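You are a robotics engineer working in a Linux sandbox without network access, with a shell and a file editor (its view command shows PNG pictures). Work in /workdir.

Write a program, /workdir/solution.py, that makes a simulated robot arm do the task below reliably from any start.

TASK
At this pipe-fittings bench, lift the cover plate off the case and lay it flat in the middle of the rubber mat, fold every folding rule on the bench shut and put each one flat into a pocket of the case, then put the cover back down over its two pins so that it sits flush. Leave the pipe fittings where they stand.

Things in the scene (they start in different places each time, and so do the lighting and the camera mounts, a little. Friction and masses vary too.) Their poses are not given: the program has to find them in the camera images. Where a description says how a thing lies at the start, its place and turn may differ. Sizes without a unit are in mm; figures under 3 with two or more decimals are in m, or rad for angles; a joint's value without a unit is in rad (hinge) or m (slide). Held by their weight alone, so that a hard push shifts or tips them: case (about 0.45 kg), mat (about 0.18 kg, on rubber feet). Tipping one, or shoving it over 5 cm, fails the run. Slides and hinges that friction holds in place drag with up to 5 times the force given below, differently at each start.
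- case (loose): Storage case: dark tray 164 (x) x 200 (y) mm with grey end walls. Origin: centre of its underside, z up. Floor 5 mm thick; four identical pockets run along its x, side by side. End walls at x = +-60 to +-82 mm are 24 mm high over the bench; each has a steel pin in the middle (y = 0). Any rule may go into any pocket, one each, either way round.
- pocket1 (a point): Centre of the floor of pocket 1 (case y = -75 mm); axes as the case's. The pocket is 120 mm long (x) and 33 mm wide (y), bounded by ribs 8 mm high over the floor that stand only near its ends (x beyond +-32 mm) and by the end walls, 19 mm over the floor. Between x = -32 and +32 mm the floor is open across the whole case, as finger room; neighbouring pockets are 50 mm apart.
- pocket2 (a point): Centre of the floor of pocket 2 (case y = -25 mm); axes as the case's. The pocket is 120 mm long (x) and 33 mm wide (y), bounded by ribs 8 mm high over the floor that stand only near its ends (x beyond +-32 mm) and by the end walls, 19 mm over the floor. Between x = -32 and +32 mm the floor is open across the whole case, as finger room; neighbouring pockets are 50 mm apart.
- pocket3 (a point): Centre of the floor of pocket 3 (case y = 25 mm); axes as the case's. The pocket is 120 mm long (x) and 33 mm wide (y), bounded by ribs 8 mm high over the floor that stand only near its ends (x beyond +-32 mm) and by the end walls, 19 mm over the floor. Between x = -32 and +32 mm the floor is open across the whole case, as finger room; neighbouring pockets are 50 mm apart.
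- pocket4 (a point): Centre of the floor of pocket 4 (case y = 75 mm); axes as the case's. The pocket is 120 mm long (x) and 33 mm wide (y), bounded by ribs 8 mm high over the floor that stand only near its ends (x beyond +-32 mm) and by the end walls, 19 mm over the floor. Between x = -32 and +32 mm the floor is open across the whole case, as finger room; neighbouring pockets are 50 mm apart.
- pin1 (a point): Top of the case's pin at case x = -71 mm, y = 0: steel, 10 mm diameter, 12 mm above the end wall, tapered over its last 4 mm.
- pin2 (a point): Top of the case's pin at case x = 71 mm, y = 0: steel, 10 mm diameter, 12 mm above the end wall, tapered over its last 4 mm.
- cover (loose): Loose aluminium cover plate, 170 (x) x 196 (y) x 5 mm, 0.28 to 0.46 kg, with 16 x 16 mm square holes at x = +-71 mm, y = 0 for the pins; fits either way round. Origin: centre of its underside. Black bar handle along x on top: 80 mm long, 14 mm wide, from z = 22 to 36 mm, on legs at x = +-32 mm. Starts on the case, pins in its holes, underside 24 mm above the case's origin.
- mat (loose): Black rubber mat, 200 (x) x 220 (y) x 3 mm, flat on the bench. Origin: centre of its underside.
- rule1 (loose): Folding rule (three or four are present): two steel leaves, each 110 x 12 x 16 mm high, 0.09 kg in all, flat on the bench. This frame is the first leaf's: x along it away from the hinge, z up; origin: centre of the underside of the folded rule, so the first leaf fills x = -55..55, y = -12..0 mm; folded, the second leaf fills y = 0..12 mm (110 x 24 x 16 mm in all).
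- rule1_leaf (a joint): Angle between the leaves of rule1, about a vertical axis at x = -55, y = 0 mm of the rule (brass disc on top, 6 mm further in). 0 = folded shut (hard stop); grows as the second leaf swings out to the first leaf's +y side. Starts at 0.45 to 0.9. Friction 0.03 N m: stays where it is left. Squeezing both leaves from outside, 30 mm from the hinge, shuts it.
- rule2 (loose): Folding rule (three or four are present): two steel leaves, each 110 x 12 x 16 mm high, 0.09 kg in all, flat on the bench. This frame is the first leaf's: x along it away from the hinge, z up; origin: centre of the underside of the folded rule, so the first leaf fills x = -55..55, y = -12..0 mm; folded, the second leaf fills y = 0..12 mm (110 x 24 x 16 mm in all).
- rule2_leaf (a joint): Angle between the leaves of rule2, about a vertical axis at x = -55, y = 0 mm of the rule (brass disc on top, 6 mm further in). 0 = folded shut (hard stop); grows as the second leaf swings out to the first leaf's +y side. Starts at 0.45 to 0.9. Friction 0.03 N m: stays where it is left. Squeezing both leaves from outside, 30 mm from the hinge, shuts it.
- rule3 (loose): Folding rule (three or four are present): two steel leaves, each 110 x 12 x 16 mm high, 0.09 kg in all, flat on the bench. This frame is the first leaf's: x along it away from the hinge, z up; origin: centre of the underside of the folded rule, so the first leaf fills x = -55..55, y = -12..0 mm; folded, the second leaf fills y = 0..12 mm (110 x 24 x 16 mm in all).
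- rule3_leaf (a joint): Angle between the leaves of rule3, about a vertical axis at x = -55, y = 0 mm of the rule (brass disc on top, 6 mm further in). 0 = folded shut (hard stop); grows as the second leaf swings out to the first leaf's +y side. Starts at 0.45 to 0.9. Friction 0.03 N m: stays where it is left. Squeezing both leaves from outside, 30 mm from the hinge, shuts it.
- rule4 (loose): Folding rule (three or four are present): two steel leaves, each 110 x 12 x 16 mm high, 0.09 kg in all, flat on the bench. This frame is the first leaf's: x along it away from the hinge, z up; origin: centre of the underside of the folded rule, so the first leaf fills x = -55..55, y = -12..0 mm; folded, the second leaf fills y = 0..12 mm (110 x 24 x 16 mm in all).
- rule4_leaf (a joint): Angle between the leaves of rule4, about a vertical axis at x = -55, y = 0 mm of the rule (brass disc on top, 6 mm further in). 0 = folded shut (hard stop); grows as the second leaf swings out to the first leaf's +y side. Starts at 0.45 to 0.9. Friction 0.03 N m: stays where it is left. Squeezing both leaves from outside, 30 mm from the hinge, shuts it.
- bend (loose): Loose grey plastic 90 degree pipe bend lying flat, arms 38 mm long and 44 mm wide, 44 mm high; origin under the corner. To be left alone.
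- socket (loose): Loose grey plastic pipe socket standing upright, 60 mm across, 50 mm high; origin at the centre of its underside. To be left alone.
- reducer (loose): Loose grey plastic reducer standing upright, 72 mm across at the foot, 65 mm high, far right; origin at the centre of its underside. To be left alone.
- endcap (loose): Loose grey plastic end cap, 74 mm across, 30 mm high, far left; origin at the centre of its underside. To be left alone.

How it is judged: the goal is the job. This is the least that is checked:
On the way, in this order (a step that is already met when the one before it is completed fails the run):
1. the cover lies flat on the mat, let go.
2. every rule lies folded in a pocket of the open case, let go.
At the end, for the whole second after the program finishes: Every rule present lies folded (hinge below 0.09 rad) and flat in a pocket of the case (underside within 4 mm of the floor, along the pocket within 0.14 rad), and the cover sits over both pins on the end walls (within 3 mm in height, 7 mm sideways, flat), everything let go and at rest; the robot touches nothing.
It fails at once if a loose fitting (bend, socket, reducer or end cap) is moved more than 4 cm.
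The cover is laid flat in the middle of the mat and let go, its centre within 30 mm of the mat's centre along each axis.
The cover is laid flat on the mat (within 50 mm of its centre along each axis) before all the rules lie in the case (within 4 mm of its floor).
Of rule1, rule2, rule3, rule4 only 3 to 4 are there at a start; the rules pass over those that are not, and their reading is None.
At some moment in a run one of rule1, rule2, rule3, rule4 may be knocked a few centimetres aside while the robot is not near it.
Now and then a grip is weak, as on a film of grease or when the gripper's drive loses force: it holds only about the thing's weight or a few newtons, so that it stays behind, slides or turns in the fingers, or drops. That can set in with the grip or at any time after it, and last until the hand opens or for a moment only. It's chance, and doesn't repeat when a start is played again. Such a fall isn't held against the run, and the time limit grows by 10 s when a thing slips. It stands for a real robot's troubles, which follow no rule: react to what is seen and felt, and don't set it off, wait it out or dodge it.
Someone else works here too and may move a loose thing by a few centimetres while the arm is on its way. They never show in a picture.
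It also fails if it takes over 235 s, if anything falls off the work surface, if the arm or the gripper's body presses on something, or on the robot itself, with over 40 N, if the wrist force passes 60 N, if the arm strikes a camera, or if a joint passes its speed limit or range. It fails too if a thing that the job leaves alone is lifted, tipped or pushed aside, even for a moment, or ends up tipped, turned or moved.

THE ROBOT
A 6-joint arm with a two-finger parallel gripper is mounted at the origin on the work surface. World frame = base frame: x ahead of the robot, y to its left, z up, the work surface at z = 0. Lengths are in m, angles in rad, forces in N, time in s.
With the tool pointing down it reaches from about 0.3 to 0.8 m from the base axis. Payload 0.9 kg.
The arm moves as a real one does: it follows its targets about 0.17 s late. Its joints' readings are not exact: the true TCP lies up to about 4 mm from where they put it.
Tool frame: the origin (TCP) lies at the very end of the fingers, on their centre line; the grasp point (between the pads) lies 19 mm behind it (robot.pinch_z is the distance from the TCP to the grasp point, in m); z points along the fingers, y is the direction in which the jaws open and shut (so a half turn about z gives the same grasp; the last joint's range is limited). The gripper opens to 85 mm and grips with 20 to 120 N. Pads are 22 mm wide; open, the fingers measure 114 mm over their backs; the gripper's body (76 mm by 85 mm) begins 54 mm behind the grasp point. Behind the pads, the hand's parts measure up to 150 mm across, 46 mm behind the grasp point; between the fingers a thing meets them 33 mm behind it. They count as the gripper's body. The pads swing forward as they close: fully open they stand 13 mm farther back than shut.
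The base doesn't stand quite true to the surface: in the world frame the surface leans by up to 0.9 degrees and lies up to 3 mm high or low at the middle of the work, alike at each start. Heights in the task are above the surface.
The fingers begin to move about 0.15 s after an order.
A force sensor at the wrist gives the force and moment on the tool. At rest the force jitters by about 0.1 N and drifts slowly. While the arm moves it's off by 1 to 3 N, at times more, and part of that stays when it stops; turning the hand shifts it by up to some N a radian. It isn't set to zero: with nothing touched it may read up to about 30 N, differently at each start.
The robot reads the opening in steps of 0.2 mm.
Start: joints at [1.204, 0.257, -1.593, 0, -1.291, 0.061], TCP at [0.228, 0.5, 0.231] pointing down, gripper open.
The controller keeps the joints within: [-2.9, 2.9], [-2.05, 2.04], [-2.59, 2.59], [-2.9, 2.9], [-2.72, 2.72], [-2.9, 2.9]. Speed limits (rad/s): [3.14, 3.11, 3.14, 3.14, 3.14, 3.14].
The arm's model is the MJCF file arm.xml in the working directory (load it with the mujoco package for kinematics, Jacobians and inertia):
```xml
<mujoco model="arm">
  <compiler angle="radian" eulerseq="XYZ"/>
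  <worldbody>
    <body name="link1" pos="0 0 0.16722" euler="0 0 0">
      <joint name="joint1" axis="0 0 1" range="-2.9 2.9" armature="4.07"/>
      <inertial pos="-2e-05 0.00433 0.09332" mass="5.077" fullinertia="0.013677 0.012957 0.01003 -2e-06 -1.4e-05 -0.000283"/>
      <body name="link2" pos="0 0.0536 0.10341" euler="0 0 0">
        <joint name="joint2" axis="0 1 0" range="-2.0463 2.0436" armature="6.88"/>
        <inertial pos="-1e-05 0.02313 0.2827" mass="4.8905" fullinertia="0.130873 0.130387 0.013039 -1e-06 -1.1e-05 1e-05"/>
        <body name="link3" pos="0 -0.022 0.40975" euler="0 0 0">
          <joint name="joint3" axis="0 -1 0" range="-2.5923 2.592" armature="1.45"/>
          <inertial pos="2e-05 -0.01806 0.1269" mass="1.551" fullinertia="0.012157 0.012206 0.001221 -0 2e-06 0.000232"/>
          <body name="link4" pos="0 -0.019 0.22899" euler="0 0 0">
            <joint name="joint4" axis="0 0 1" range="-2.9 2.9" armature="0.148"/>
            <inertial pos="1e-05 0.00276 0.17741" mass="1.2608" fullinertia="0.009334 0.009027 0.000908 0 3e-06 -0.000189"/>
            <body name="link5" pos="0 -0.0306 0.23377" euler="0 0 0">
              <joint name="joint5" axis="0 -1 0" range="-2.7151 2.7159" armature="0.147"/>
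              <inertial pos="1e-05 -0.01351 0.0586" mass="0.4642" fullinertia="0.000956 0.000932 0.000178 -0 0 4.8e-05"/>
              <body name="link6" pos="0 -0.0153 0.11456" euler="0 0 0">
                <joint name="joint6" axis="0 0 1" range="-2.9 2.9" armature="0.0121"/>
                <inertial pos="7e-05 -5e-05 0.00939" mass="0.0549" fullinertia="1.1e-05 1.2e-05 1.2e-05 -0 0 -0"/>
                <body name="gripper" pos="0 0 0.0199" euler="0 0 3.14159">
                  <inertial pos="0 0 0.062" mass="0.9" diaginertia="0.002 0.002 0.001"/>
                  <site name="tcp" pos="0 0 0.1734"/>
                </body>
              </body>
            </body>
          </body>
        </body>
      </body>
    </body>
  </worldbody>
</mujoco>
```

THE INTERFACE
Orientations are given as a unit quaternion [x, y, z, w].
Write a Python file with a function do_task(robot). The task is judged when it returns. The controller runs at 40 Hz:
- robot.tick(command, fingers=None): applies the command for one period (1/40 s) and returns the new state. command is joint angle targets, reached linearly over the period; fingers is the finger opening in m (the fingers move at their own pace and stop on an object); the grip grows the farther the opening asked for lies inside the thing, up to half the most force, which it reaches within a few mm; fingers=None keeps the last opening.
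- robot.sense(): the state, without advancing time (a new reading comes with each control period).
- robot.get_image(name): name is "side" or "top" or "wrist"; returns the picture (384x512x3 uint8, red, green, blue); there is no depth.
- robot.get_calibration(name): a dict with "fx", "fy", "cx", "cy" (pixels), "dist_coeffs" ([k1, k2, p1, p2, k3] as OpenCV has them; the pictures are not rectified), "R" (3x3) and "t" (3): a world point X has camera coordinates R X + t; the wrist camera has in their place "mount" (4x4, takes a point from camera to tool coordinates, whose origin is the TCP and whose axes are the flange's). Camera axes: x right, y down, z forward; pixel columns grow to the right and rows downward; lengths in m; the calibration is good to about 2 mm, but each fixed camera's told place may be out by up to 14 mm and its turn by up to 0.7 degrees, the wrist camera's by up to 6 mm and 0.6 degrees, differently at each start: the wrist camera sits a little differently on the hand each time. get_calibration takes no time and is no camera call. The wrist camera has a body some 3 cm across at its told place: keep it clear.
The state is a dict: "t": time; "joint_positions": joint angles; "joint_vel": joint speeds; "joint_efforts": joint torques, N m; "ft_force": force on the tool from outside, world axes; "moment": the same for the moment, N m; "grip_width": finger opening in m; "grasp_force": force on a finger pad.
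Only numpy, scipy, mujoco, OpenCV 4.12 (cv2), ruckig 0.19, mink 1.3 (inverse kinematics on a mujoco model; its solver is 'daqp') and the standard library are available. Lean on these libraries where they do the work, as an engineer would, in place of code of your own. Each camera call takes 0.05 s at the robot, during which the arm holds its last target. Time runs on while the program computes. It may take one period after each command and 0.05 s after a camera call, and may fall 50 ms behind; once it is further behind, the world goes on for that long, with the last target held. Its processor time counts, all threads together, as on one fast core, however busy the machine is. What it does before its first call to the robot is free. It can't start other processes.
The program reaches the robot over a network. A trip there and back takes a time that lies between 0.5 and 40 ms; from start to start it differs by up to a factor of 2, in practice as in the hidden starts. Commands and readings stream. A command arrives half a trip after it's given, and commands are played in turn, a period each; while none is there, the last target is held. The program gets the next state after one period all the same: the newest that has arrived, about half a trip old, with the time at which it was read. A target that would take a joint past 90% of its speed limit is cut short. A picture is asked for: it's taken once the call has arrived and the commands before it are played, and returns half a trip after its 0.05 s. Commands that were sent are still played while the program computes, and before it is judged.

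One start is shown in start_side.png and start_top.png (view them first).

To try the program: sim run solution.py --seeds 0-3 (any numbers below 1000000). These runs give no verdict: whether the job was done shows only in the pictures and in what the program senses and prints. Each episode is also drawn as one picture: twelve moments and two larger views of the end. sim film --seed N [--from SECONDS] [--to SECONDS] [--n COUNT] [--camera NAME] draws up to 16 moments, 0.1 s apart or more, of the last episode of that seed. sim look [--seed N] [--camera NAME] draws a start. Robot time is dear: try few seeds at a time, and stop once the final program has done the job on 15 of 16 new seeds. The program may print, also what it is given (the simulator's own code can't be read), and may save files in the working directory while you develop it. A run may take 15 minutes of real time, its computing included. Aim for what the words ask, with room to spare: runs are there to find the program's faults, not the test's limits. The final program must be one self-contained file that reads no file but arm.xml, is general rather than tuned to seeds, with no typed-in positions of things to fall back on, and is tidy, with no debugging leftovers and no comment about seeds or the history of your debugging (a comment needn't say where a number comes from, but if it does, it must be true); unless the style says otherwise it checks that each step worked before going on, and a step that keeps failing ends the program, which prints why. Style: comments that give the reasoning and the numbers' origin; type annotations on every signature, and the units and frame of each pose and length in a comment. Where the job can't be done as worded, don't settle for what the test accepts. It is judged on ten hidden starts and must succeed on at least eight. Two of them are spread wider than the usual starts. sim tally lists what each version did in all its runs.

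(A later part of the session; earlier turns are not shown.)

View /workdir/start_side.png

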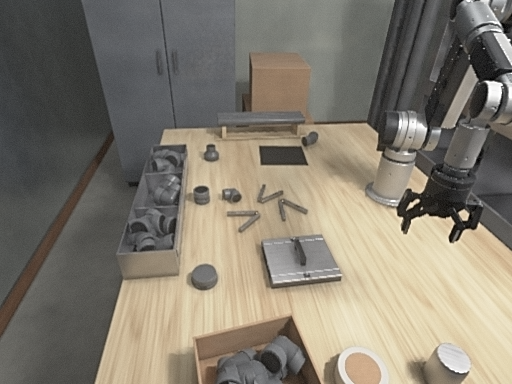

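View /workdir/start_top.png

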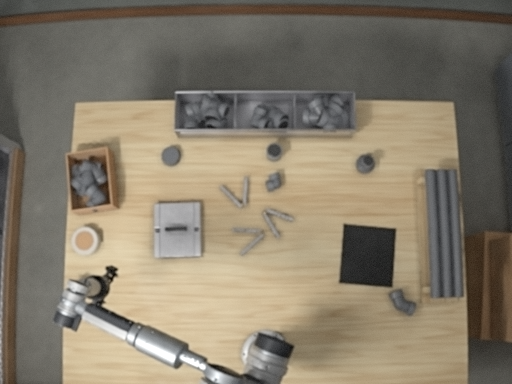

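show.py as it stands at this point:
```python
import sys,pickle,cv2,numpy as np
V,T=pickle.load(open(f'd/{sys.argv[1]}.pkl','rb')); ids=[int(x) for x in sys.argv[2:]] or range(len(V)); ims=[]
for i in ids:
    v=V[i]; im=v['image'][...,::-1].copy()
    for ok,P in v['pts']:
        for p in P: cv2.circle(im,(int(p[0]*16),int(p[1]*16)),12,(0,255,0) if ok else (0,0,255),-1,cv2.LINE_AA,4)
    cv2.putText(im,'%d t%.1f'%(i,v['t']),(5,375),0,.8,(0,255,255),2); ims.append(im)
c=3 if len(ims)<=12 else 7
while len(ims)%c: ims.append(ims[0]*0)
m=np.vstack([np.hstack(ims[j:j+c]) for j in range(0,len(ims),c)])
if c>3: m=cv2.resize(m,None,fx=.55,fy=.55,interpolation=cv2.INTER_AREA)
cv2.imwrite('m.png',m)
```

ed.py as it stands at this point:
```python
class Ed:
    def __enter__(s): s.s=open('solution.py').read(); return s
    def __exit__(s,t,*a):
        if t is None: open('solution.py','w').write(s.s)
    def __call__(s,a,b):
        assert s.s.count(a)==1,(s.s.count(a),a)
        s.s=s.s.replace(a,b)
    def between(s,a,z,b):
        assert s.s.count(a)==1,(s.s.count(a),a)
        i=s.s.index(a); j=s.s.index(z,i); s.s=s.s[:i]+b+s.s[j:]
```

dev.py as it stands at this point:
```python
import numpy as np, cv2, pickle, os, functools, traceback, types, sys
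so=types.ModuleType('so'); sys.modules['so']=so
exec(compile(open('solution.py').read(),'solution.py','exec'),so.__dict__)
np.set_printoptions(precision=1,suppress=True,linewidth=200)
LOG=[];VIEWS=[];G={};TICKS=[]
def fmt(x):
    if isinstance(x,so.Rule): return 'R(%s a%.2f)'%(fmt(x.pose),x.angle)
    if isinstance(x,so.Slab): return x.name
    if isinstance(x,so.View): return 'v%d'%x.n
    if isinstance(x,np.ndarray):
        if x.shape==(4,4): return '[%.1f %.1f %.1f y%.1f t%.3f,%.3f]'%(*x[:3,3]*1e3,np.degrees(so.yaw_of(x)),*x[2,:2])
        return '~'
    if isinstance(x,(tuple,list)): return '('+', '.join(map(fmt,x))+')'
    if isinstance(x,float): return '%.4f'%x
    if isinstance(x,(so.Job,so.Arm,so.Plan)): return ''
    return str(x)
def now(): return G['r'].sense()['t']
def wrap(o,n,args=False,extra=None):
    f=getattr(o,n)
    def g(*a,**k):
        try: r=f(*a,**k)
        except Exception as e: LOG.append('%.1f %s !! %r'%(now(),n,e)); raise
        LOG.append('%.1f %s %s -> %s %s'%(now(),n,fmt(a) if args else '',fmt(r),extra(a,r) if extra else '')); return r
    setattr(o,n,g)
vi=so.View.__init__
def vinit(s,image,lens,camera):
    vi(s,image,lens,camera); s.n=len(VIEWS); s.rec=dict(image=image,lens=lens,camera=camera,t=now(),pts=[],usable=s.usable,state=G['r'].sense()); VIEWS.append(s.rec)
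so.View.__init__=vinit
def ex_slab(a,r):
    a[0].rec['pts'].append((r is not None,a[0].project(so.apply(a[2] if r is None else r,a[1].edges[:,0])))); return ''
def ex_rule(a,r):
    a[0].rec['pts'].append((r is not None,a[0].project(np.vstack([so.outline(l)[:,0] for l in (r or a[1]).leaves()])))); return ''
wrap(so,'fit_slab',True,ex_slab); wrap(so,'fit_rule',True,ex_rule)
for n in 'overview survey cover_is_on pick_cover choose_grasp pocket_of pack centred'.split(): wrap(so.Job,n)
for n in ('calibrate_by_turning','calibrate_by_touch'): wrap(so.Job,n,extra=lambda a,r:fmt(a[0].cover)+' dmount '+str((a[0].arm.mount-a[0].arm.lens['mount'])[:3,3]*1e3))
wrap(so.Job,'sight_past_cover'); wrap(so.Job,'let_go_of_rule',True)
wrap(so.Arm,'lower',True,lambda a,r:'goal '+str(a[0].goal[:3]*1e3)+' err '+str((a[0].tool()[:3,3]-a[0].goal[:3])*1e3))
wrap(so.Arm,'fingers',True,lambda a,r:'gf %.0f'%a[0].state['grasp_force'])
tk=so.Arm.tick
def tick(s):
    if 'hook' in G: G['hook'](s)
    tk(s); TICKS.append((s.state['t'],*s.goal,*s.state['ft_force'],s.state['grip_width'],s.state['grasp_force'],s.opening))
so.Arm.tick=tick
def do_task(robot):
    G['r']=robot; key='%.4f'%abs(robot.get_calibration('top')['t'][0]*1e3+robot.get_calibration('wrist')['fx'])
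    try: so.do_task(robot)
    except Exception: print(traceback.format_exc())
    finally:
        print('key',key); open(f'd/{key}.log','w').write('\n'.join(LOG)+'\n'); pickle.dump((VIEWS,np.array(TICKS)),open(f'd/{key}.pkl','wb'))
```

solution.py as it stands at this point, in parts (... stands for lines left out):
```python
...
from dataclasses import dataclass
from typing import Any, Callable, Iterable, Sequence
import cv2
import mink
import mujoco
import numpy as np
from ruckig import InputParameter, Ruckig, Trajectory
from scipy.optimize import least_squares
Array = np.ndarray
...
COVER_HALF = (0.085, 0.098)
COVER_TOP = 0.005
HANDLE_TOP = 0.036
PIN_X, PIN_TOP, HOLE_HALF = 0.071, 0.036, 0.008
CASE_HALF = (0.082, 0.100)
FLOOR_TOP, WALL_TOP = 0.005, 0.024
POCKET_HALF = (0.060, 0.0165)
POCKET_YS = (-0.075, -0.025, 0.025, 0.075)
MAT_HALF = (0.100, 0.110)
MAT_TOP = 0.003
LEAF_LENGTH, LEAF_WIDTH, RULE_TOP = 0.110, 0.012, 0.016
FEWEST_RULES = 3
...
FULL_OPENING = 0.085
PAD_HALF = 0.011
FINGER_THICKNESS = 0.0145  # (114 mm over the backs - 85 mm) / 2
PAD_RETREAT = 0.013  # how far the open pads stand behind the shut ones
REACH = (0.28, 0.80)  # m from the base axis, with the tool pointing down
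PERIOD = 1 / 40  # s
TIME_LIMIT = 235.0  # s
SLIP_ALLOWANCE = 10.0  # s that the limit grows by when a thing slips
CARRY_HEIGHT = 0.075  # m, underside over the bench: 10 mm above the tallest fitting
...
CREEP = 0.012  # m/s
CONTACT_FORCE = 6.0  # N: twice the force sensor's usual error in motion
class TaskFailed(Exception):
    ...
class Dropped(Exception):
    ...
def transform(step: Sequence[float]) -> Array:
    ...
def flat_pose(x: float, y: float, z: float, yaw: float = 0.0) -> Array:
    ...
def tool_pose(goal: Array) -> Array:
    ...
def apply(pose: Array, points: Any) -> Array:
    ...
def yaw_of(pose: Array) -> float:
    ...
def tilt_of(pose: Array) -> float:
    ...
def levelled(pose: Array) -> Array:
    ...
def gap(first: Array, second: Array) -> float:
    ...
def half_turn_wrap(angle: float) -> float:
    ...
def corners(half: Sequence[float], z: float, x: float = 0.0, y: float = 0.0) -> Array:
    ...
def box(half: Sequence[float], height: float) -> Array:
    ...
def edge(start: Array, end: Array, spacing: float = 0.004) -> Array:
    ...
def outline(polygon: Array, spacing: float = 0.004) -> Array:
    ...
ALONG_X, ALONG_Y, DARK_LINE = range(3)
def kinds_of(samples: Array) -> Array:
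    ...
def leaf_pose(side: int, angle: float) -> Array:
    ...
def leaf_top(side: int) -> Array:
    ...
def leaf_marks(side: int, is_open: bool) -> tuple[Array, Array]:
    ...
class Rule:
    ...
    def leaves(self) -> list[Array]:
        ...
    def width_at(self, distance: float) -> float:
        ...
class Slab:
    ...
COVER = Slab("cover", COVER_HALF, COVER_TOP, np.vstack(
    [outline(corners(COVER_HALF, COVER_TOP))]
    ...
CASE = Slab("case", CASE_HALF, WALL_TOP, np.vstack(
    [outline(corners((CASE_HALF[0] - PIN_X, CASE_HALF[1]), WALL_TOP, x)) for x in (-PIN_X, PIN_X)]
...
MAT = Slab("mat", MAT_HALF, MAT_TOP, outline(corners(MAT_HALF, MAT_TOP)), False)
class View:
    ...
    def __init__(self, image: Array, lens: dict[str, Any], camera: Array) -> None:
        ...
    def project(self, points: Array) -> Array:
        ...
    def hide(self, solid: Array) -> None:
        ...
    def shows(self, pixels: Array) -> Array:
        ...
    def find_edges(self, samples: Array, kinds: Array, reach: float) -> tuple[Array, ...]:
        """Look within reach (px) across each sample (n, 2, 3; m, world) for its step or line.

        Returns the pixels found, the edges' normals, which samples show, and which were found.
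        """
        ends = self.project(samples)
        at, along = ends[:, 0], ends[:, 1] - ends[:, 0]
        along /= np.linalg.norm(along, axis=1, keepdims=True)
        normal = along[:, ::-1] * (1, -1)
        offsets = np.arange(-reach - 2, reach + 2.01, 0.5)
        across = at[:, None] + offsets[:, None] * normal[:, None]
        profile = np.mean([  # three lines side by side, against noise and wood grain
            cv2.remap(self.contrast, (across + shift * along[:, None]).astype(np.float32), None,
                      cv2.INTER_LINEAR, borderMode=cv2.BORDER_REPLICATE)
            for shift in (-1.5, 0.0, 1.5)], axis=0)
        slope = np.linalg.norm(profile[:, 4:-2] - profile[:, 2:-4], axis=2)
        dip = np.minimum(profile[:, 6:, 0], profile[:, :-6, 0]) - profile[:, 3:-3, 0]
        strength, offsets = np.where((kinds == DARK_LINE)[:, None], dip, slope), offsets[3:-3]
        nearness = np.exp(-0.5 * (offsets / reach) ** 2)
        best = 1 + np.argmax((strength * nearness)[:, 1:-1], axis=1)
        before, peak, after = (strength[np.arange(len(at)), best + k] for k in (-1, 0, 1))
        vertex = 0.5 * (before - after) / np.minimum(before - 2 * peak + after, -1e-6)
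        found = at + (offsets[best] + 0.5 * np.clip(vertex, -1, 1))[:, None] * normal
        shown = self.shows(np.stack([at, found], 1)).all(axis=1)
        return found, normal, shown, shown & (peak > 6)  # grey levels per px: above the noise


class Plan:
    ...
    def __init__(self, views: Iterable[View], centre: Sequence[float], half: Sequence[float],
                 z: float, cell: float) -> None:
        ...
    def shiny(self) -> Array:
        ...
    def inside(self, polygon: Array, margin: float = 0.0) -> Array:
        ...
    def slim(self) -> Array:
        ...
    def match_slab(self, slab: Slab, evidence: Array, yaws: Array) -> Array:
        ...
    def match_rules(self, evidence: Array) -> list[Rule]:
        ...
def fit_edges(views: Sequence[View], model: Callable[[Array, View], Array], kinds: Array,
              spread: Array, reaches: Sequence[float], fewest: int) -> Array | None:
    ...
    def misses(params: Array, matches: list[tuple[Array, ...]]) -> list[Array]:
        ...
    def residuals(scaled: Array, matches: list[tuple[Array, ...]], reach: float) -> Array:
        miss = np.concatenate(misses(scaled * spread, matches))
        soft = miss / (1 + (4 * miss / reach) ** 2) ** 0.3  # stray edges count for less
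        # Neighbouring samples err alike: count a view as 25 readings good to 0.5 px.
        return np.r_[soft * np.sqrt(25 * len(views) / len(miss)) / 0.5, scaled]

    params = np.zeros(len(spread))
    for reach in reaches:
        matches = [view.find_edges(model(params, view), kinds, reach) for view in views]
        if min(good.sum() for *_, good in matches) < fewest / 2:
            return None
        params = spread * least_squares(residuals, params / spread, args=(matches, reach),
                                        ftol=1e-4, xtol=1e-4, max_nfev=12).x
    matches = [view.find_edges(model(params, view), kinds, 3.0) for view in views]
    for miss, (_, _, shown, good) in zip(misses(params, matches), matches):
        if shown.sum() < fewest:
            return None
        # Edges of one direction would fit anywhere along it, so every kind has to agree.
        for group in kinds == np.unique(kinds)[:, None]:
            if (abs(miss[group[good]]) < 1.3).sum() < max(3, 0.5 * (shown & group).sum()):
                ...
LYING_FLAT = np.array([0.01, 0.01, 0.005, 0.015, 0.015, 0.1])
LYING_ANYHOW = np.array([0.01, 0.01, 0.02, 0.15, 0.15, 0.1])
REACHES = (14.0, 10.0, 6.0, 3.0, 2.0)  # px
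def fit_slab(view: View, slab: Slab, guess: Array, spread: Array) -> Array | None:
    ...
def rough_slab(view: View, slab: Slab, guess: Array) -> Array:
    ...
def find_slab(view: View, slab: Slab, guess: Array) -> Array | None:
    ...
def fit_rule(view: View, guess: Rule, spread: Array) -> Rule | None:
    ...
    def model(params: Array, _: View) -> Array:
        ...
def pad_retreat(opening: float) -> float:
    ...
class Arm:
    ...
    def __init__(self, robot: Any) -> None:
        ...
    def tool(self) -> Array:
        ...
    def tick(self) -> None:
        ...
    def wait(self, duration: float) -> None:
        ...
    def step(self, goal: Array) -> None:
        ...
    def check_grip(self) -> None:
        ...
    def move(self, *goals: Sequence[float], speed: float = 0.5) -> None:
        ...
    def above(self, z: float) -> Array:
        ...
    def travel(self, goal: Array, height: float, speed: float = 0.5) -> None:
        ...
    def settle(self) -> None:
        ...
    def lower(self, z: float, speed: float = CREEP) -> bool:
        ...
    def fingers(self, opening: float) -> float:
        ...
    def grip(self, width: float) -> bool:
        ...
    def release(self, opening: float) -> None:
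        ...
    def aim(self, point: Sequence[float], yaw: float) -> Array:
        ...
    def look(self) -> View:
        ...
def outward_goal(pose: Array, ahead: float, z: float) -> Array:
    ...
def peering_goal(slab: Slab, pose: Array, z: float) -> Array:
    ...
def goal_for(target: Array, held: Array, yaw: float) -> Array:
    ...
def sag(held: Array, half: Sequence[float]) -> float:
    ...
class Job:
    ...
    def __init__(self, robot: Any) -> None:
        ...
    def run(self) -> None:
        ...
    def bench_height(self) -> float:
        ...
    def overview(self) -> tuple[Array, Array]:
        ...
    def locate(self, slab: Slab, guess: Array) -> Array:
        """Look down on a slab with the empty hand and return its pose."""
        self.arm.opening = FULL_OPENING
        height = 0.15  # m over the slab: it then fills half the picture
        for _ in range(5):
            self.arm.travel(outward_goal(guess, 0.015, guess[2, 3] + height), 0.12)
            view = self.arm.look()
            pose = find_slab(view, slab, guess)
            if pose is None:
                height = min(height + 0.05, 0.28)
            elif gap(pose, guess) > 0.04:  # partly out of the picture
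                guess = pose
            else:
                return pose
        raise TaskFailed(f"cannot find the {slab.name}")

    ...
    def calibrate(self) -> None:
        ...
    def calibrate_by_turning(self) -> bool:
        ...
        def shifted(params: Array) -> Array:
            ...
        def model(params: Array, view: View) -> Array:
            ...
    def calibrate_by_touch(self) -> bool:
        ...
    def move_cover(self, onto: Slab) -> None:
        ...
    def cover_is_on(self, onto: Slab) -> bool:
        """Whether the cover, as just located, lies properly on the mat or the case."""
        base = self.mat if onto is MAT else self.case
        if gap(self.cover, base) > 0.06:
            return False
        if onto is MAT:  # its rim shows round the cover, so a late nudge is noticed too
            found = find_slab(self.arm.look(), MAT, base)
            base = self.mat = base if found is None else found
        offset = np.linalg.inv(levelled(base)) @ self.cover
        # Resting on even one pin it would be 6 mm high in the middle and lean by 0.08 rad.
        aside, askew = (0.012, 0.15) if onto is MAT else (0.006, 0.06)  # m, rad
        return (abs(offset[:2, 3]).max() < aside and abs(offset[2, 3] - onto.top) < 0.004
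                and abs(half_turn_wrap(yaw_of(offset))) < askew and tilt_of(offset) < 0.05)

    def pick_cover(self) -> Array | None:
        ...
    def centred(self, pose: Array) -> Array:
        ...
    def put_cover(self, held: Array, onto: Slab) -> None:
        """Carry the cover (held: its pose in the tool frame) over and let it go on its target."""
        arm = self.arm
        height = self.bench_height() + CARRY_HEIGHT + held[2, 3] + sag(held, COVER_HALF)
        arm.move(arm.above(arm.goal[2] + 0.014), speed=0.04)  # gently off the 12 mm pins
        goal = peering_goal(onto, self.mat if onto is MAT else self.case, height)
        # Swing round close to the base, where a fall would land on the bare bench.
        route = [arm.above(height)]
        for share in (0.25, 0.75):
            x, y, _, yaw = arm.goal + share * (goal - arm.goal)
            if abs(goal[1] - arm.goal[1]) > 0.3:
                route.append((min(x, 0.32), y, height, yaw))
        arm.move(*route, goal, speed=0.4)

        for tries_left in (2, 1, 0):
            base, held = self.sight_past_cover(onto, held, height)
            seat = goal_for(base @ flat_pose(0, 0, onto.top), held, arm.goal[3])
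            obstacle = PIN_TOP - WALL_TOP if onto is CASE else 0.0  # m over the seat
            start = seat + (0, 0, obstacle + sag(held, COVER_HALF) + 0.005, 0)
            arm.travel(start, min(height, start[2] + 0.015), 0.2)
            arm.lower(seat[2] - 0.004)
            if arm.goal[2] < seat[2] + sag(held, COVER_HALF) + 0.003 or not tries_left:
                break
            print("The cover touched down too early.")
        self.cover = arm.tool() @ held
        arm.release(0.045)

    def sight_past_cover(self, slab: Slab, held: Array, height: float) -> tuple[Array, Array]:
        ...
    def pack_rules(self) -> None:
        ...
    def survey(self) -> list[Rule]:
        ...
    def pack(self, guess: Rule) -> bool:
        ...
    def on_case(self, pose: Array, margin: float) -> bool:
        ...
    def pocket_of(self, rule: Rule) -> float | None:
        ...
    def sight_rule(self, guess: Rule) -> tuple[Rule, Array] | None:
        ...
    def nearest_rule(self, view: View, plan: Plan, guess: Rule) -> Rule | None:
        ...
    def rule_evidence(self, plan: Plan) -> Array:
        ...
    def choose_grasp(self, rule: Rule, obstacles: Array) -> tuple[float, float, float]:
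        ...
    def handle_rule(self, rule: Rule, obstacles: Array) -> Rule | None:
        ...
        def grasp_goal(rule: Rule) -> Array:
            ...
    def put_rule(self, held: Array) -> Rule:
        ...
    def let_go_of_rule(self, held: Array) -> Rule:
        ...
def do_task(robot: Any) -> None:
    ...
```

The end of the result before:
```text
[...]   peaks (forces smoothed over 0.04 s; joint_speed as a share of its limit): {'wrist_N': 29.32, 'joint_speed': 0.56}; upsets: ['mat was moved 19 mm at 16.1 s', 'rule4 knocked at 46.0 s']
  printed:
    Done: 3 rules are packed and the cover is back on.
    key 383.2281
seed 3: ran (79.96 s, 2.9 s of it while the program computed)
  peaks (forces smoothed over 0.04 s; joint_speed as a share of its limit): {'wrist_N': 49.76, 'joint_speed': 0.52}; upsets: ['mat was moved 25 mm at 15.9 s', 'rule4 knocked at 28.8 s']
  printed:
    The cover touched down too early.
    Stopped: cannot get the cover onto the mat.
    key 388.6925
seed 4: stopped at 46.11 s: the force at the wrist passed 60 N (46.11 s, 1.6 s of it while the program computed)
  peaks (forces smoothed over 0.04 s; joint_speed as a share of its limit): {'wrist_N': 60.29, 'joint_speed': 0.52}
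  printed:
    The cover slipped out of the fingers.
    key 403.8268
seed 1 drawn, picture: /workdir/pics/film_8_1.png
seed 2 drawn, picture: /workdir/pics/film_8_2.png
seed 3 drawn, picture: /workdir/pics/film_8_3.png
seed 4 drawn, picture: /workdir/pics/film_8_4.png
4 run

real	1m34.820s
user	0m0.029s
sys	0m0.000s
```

```bash
cd /workdir; head -50 d/388.6925.log | cut -c1-200; echo; cat d/403.8268.log | cut -c1-200; python show.py 403.8268; cp m.png m1.png; python show.py 388.6925
```

View /workdir/m.png

View /workdir/m1.png

```text
0.3 overview  -> ([404.0 336.0 24.0 y90.0 t0.000,0.000], [564.0 -332.0 0.0 y85.0 t0.000,0.000]) 
2.6 fit_slab (v1, cover, [409.0 353.0 24.0 y93.0 t0.000,0.000], ~) -> [408.5 353.5 24.8 y92.1 t-0.001,-0.005] 
4.5 fit_slab (v2, cover, [407.5 355.5 24.8 y92.1 t0.000,0.000], ~) -> [407.6 354.4 24.5 y92.1 t0.002,-0.004] 
6.5 fit_slab (v3, cover, [406.6 353.4 24.5 y92.1 t0.000,0.000], ~) -> [406.6 354.1 24.5 y92.3 t-0.010,-0.000] 
6.6 calibrate_by_turning  -> True [407.4 353.5 24.3 y92.2 t-0.005,-0.004] dmount [-1.2 -0.1  0. ]
9.6 lower (, 0.0503, 0.0080) -> True goal [407.2 353.7  58.7] err [-0.1  0.2  0. ]
10.0 calibrate_by_touch  -> True [407.4 353.5 22.7 y92.2 t-0.005,-0.004] dmount [-1.2 -0.1  1.6]
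10.6 fit_slab (v4, cover, [407.4 353.5 22.7 y92.2 t-0.005,-0.004], ~) -> [407.3 354.3 23.2 y92.3 t-0.010,-0.008] 
11.9 lower (, 0.0351, 0.0400) -> False goal [407.1 354.6  35.1] err [-0.1 -0.1  0.4]
12.4 fingers (, 0.0000) -> 0.0129 gf 62
12.4 centred  -> [-0.4 -0.0 12.2 y0.0 t0.011,0.000] 
12.4 pick_cover  -> [-0.4 -0.0 12.2 y0.0 t0.011,0.000] 
17.4 fit_slab (v5, cover, [567.4 -314.1 75.0 y-95.0 t-0.010,0.000], ~) -> [566.9 -314.2 75.1 y-95.2 t-0.025,-0.013] 
17.5 fit_slab (v5, mat, [566.4 -300.5 -1.3 y85.0 t0.000,0.000], ~) -> None 
18.3 fit_slab (v6, cover, [565.8 -300.6 74.6 y-95.2 t-0.026,-0.013], ~) -> [565.5 -300.8 74.6 y-95.0 t-0.020,-0.009] 
18.4 fit_slab (v6, mat, [556.4 -295.5 -1.3 y82.0 t0.000,0.000], ~) -> [554.4 -296.2 3.8 y82.5 t-0.004,0.000] 
19.2 fit_slab (v7, cover, [554.2 -295.2 74.6 y-97.4 t-0.020,-0.009], ~) -> [554.2 -295.2 74.6 y-97.4 t-0.021,-0.009] 
19.3 fit_slab (v7, mat, [553.4 -294.2 3.8 y82.5 t0.000,0.000], ~) -> [554.5 -296.2 4.4 y82.5 t-0.000,-0.000] 
19.3 sight_past_cover  -> ([554.5 -296.2 4.4 y82.5 t-0.000,-0.000], [-0.0 0.7 12.1 y0.0 t0.020,0.009]) 
21.4 lower (, 0.0156) -> True goal [ 555.2 -296.3   19.9] err [-0.  -0.1 -0.1]
21.8 fingers (, 0.0450) -> 0.0449 gf 0
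23.4 fit_slab (v8, cover, [556.5 -297.2 7.6 y-97.5 t-0.000,0.000], ~) -> [554.7 -297.4 8.1 y-97.6 t0.007,0.010] 
23.6 fit_slab (v9, mat, [553.5 -297.2 4.4 y82.5 t0.000,0.000], ~) -> [550.4 -296.9 -9.6 y82.1 t-0.029,-0.002] 
23.6 cover_is_on  -> False 
25.0 fit_slab (v10, cover, [554.7 -297.4 8.1 y-97.6 t0.007,0.010], ~) -> [554.8 -296.7 7.7 y-97.5 t0.007,0.010] 
26.4 lower (, 0.0197, 0.0400) -> False goal [ 554.6 -296.5   19.7] err [-0.1  0.1  0.4]
26.8 fingers (, 0.0000) -> 0.0129 gf 62
26.8 centred  -> [0.1 -0.0 12.3 y0.0 t-0.007,0.000] 
26.8 pick_cover  -> [0.1 -0.0 12.3 y0.0 t-0.007,0.000] 
28.9 fit_slab (v11, cover, [550.7 -297.0 70.2 y-97.9 t0.007,0.000], ~) -> [550.3 -297.0 70.2 y-97.8 t0.005,0.005] 
29.0 fit_slab (v11, mat, [561.4 -297.9 -9.6 y82.1 t0.000,0.000], ~) -> [562.4 -298.4 -9.5 y82.5 t-0.000,-0.000] 
29.9 fit_slab (v12, cover, [561.8 -298.6 70.3 y-97.5 t0.005,0.005], ~) -> [561.8 -298.6 70.2 y-97.5 t0.005,0.005] 
30.0 fit_slab (v12, mat, [555.4 -296.4 -9.5 y82.5 t0.000,0.000], ~) -> [554.6 -296.2 3.3 y82.5 t-0.010,-0.000] 
30.0 sight_past_cover  -> ([554.6 -296.2 3.3 y82.5 t-0.010,-0.000], [0.2 0.4 12.4 y-0.1 t-0.005,-0.004]) 
31.8 lower (, 0.0147) -> True goal [ 555.  -296.    20.1] err [-0. -0. -0.]
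32.3 fingers (, 0.0450) -> 0.0449 gf 0
33.8 fit_slab (v13, cover, [553.6 -297.2 7.7 y-97.5 t-0.000,0.000], ~) -> [554.7 -296.7 8.2 y-97.6 t0.008,0.009] 
34.0 fit_slab (v14, mat, [553.6 -297.2 3.3 y82.5 t0.000,0.000], ~) -> [550.0 -296.4 -10.0 y82.5 t-0.034,-0.003] 
34.0 cover_is_on  -> False 
35.4 fit_slab (v15, cover, [554.7 -296.7 8.2 y-97.6 t0.008,0.009], ~) -> [554.7 -296.2 7.7 y-97.5 t0.007,0.010] 
36.7 lower (, 0.0197, 0.0400) -> False goal [ 554.5 -296.    19.7] err [-0.1  0.1  0.4]
37.2 fingers (, 0.0000) -> 0.0129 gf 62
37.2 centred  -> [0.1 0.0 12.4 y0.0 t-0.007,0.000] 
37.2 pick_cover  -> [0.1 0.0 12.4 y0.0 t-0.007,0.000] 
39.3 fit_slab (v16, cover, [550.3 -296.6 70.0 y-97.5 t0.007,0.000], ~) -> [549.9 -296.5 69.8 y-97.4 t-0.002,0.006] 
39.4 fit_slab (v16, mat, [558.0 -297.4 -10.0 y82.5 t0.000,0.000], ~) -> [562.4 -298.3 -9.3 y82.5 t-0.000,-0.001] 
40.3 fit_slab (v17, cover, [561.8 -298.5 69.9 y-97.4 t-0.002,0.006], ~) -> [561.7 -298.6 70.0 y-97.5 t0.005,0.005] 
40.4 fit_slab (v17, mat, [555.4 -296.3 -9.3 y82.5 t0.000,0.000], ~) -> [554.6 -296.1 3.3 y82.5 t-0.011,-0.000] 
40.4 sight_past_cover  -> ([554.6 -296.1 3.3 y82.5 t-0.011,-0.000], [0.2 0.4 12.4 y-0.1 t-0.005,-0.005]) 
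42.2 lower (, 0.0147) -> True goal [ 555.  -296.    20.1] err [-0.  0. -0.]

0.3 overview  -> ([416.0 -348.0 24.0 y80.0 t0.000,0.000], [492.0 372.0 0.0 y85.0 t0.000,0.000]) 
3.3 fit_slab (v1, cover, [436.0 -355.0 24.0 y80.0 t0.000,0.000], ~) -> [434.4 -356.2 21.8 y81.0 t-0.001,-0.004] 
5.2 fit_slab (v2, cover, [433.4 -357.2 21.8 y81.0 t0.000,0.000], ~) -> [435.2 -356.7 21.6 y81.1 t-0.020,-0.001] 
7.1 fit_slab (v3, cover, [434.2 -357.7 21.6 y81.1 t0.000,0.000], ~) -> [434.4 -357.4 21.9 y81.0 t-0.012,-0.007] 
7.3 calibrate_by_turning  -> True [434.4 -356.8 21.9 y81.1 t-0.010,-0.002] dmount [ 0.2 -0.5  0. ]
9.4 lower (, 0.0479, 0.0080) -> True goal [ 434.4 -356.5   63.1] err [ 0.3  0.3 -0. ]
9.7 calibrate_by_touch  -> True [434.4 -356.8 27.1 y81.1 t-0.010,-0.002] dmount [ 0.2 -0.5 -5.2]
10.3 fit_slab (v4, cover, [434.4 -356.8 27.1 y81.1 t-0.010,-0.002], ~) -> [434.4 -357.1 27.7 y81.2 t-0.000,-0.010] 
11.7 lower (, 0.0397, 0.0400) -> False goal [ 434.1 -357.1   39.7] err [-0.1  0.1  0.4]
12.2 fingers (, 0.0000) -> 0.0129 gf 62
12.2 centred  -> [-0.1 -0.0 12.3 y180.0 t-0.000,0.000] 
12.2 pick_cover  -> [-0.1 -0.0 12.3 y180.0 t-0.000,0.000] 
14.6 fingers (, 0.0850) -> 0.0850 gf 0
15.9 fit_slab (v5, cover, [438.8 -354.8 13.1 y-98.8 t-0.000,0.000], ~) -> [433.3 -356.4 27.4 y-98.5 t0.006,0.004] 
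15.9 cover_is_on  -> False 
17.2 fit_slab (v6, cover, [433.3 -356.4 27.4 y-98.5 t0.006,0.004], ~) -> [433.7 -356.4 27.4 y-98.4 t0.001,0.010] 
18.5 lower (, 0.0394, 0.0400) -> False goal [ 433.4 -356.3   39.4] err [-0.2  0.   0.4]
19.0 fingers (, 0.0000) -> 0.0129 gf 62
19.0 centred  -> [-0.2 -0.0 12.4 y0.0 t-0.001,0.000] 
19.0 pick_cover  -> [-0.2 -0.0 12.4 y0.0 t-0.001,0.000] 
23.9 fit_slab (v7, cover, [510.3 362.9 78.5 y85.0 t0.001,-0.000], ~) -> [510.3 363.4 78.8 y85.3 t-0.005,0.006] 
24.0 fit_slab (v7, mat, [503.4 380.2 3.1 y85.0 t0.000,0.000], ~) -> None 
24.8 fit_slab (v8, cover, [503.2 380.4 78.4 y85.3 t-0.005,0.006], ~) -> [503.3 380.4 78.4 y85.4 t-0.004,0.007] 
24.9 fit_slab (v8, mat, [502.4 379.2 3.1 y82.0 t0.000,0.000], ~) -> [498.7 382.4 -1.3 y83.4 t-0.004,-0.000] 
24.9 sight_past_cover  -> ([498.7 382.4 -1.3 y83.4 t-0.004,-0.000], [0.2 -0.0 12.1 y-0.4 t0.004,-0.007]) 
26.8 lower (, 0.0097) -> True goal [498.7 382.2  15.6] err [ 0.   0.6 -0.1]
27.2 fingers (, 0.0450) -> 0.0449 gf 0
28.9 fit_slab (v9, cover, [500.7 382.0 3.4 y83.4 t0.000,0.000], ~) -> [499.6 381.4 4.2 y83.1 t-0.010,-0.011] 
29.1 fit_slab (v10, mat, [497.7 381.4 -1.3 y83.4 t0.000,0.000], ~) -> [493.5 382.5 -14.3 y83.3 t0.017,-0.012] 
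29.1 cover_is_on  -> False 
30.4 fit_slab (v11, cover, [499.6 381.4 4.2 y83.1 t-0.010,-0.011], ~) -> [499.1 382.2 3.5 y83.1 t-0.010,-0.011] 
31.8 lower (, 0.0155, 0.0400) -> False goal [498.8 382.5  15.5] err [-0.  -0.3  0.4]
32.3 fingers (, 0.0000) -> 0.0129 gf 62
32.3 centred  -> [-0.5 0.0 12.4 y-0.0 t0.011,0.000] 
32.3 pick_cover  -> [-0.5 0.0 12.4 y-0.0 t0.011,0.000] 
34.3 fit_slab (v12, cover, [493.7 382.1 70.2 y83.3 t-0.011,-0.000], ~) -> [494.1 382.6 70.1 y83.6 t-0.017,-0.006] 
34.4 fit_slab (v12, mat, [501.5 381.5 -14.3 y83.3 t0.000,0.000], ~) -> [498.6 382.5 -2.5 y83.4 t0.010,0.001] 
34.4 sight_past_cover  -> ([498.6 382.5 -2.5 y83.4 t0.010,0.001], [0.1 0.3 12.5 y-0.3 t0.017,0.006]) 
36.3 lower (, 0.0090) -> True goal [498.3 382.5  15.9] err [ 0.  -0.  -0.1]
36.7 fingers (, 0.0450) -> 0.0449 gf 0
38.3 fit_slab (v13, cover, [500.6 381.5 3.3 y83.4 t0.000,0.000], ~) -> [499.2 381.2 4.1 y83.3 t-0.009,-0.011] 
38.6 fit_slab (v14, mat, [497.6 381.5 -2.5 y83.4 t0.000,0.000], ~) -> [502.9 381.3 -16.7 y83.3 t-0.007,-0.009] 
38.6 cover_is_on  -> False 
40.0 fit_slab (v15, cover, [499.2 381.2 4.1 y83.3 t-0.009,-0.011], ~) -> [498.8 382.1 3.6 y83.3 t-0.011,-0.011] 
41.4 lower (, 0.0156, 0.0400) -> False goal [498.5 382.5  15.6] err [-0.1 -0.1  0.4]
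41.9 fingers (, 0.0000) -> 0.0129 gf 62
41.9 centred  -> [-0.5 0.0 12.4 y-0.0 t0.012,0.000] 
41.9 pick_cover  -> [-0.5 0.0 12.4 y-0.0 t0.012,0.000] 
43.9 fit_slab (v16, cover, [502.6 380.9 69.0 y83.3 t-0.012,0.000], ~) -> [502.9 381.4 68.8 y83.6 t-0.018,-0.007] 
44.0 fit_slab (v16, mat, [492.9 383.3 -16.7 y83.3 t0.000,0.000], ~) -> [490.8 384.4 -16.3 y83.3 t0.000,0.000] 
44.8 fit_slab (v17, cover, [491.1 384.2 69.0 y83.5 t-0.017,-0.007], ~) -> [491.2 384.2 69.0 y83.6 t-0.016,-0.006] 
44.9 fit_slab (v17, mat, [492.8 383.4 -16.3 y83.3 t0.000,0.000], ~) -> [491.6 384.5 -16.1 y83.4 t-0.000,0.000] 
44.9 sight_past_cover  -> ([491.6 384.5 -16.1 y83.4 t-0.000,0.000], [-0.1 0.3 12.6 y-0.3 t0.016,0.006])
```

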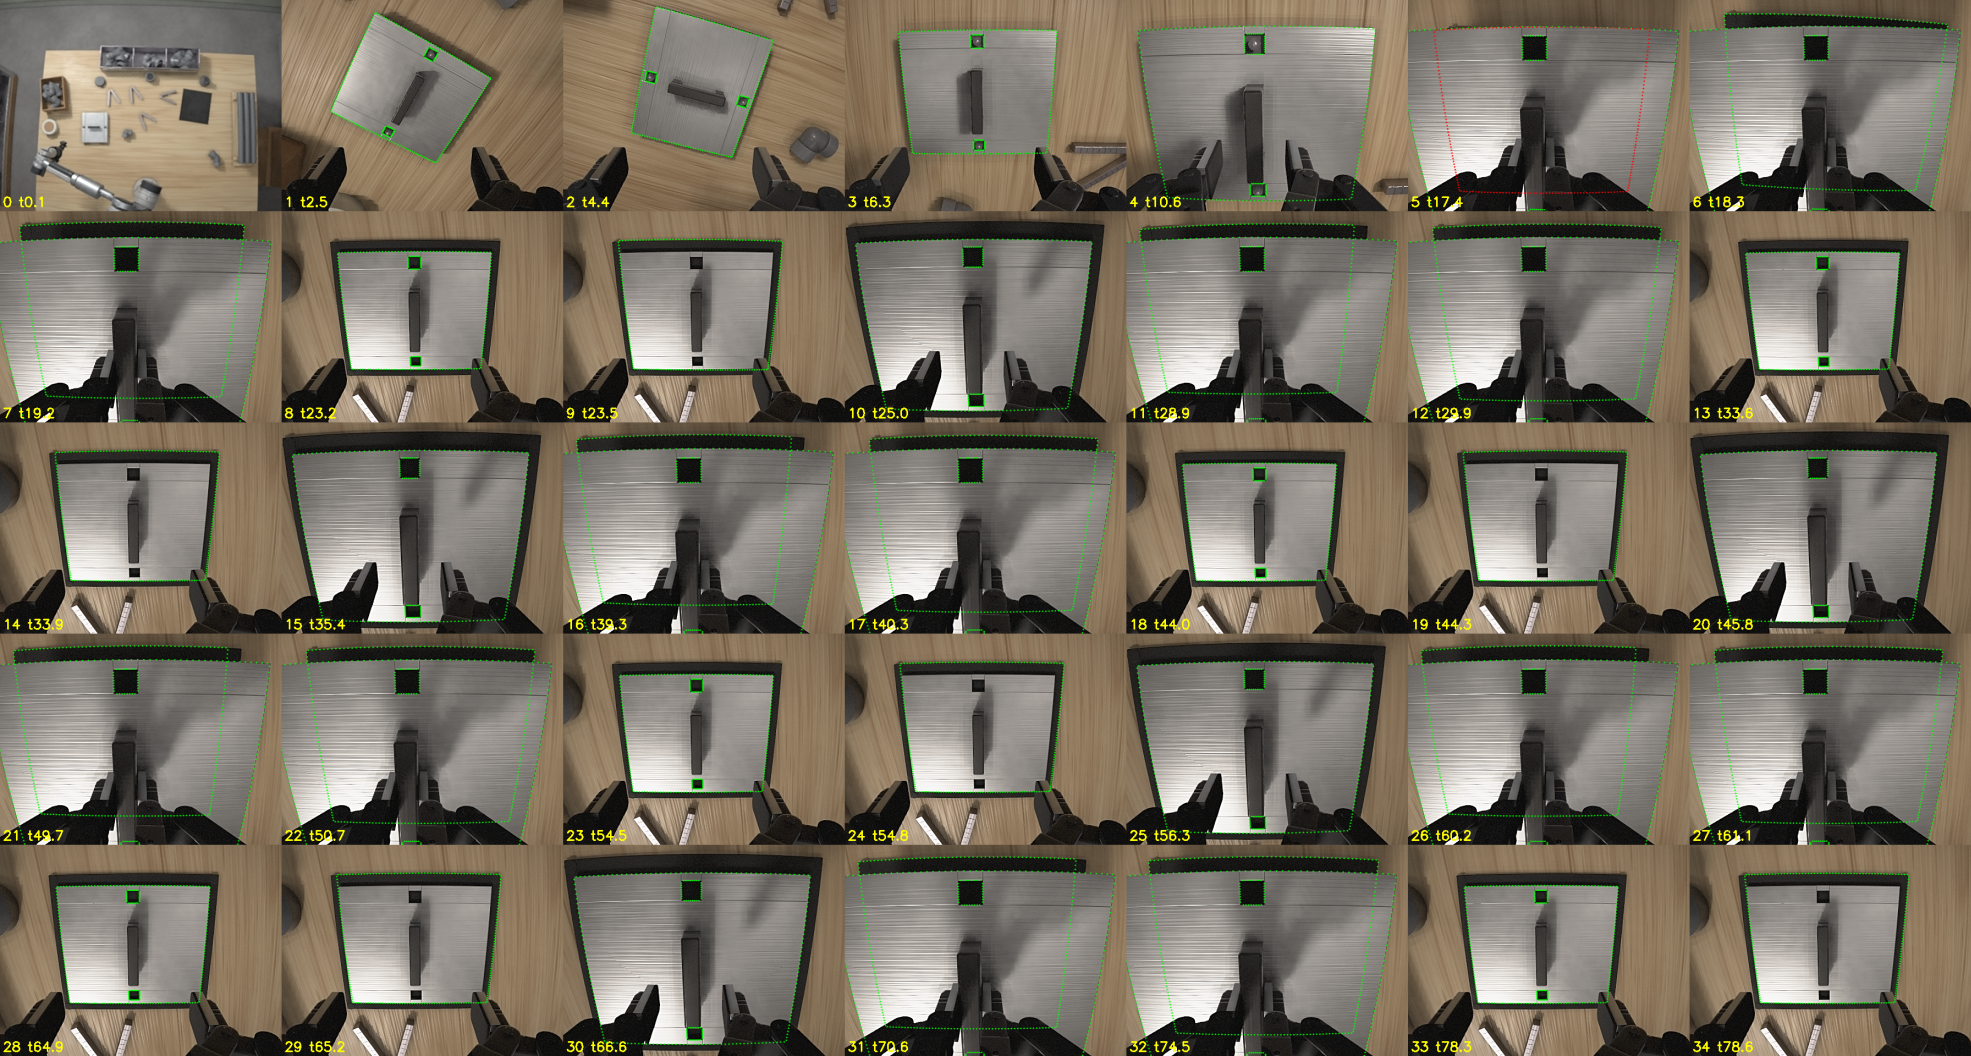

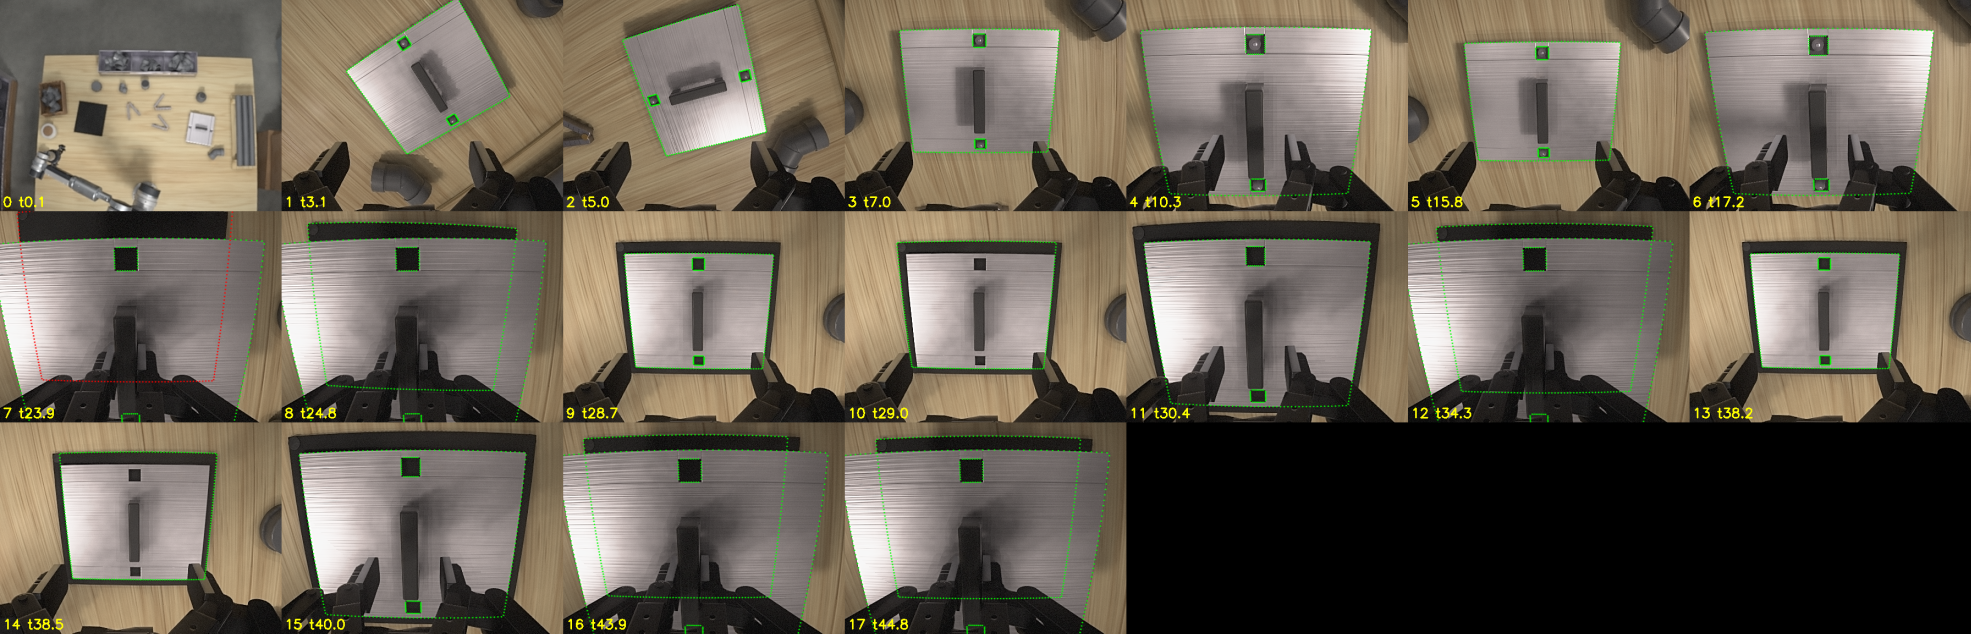

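```bash
cd /workdir; python - <<'EOF'
from ed import Ed
with Ed() as rep:
    rep("        nearness = np.exp(-0.5 * (offsets / reach) ** 2)\n","        strength = strength * self.shows(across[:, 3:-3])\n        nearness = np.exp(-0.5 * (offsets / reach) ** 2)\n")
    rep("shown = self.shows(np.stack([at, found], 1)).all(axis=1)","shown = self.shows(at[:, None] + [[-2], [2]] * normal[:, None]).all(axis=1)")
    rep("max(3, 0.5 * (shown & group).sum())","max(3, 0.62 * (shown & group).sum())")
    rep('''            found = find_slab(self.arm.look(), MAT, base)
''','''            view = self.arm.look()
            view.hide(apply(self.cover, box(np.add(COVER_HALF, 0.002), COVER_TOP)))
            found = find_slab(view, MAT, base)
''')
    rep('''            obstacle = PIN_TOP - WALL_TOP if onto is CASE else 0.0  # m over the seat
            start = seat + (0, 0, obstacle + sag(held, COVER_HALF) + 0.005, 0)
''','''            # Creep from 4 mm above the pins; over the mat that is a margin for a wrong height.
            start = seat + (0, 0, PIN_TOP - WALL_TOP + sag(held, COVER_HALF) + 0.004, 0)
''')
EOF
python - <<'EOF'
s=open('/workdir/dev.py').read()
s=s.replace("wrap(so,'fit_slab'","""fe=so.fit_edges
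def fit_edges(views,model,kinds,spread,reaches,fewest):
    r=fe(views,model,kinds,spread,reaches,fewest); G['q']=''
    if r is not None:
        v=views[-1]; P=model(r,v); f,n,sh,g=v.find_edges(P,kinds,3.); m=abs(((v.project(P[:,0])-f)*n).sum(1))
        G['q']='q '+' '.join('%d/%d'%((g&(m<1.3)&(kinds==k)).sum(),(sh&(kinds==k)).sum()) for k in np.unique(kinds))
    return r
so.fit_edges=fit_edges
wrap(so,'fit_slab'""",1).replace("))); return ''","))); return G['q']")
open('/workdir/dev.py','w').write(s)
EOF
time sim run dev.py --seeds 3-6
```

```text
seed 3: ran (127.02 s, 3.21 s of it while the program computed)
  peaks (forces smoothed over 0.04 s; joint_speed as a share of its limit): {'wrist_N': 26.38, 'joint_speed': 0.52}; upsets: ['mat was moved 25 mm at 15.9 s', 'rule4 knocked at 28.8 s']
  printed:
    Done: 4 rules are packed and the cover is back on.
    key 388.6925
seed 4: ran (121.19 s, 4.03 s of it while the program computed)
  peaks (forces smoothed over 0.04 s; joint_speed as a share of its limit): {'wrist_N': 24.45, 'joint_speed': 0.64}
  printed:
    Done: 3 rules are packed and the cover is back on.
    key 403.8268
seed 5: ran (123.92 s, 3.71 s of it while the program computed)
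  peaks (forces smoothed over 0.04 s; joint_speed as a share of its limit): {'wrist_N': 28.24, 'joint_speed': 0.67}; upsets: ['rule3 knocked at 64.7 s']
  printed:
    Done: 3 rules are packed and the cover is back on.
    key 400.3924
seed 6: ran (121.22 s, 3.14 s of it while the program computed)
  peaks (forces smoothed over 0.04 s; joint_speed as a share of its limit): {'wrist_N': 22.51, 'joint_speed': 0.59}; upsets: ['rule2 knocked at 17.1 s']
  printed:
    A rule touched down above the pocket's floor.
    Done: 3 rules are packed and the cover is back on.
    key 368.4747
seed 3 drawn, picture: /workdir/pics/film_12_3.png
seed 4 drawn, picture: /workdir/pics/film_12_4.png
seed 5 drawn, picture: /workdir/pics/film_12_5.png
seed 6 drawn, picture: /workdir/pics/film_12_6.png
4 run

real	1m32.450s
user	0m0.021s
sys	0m0.005s
```

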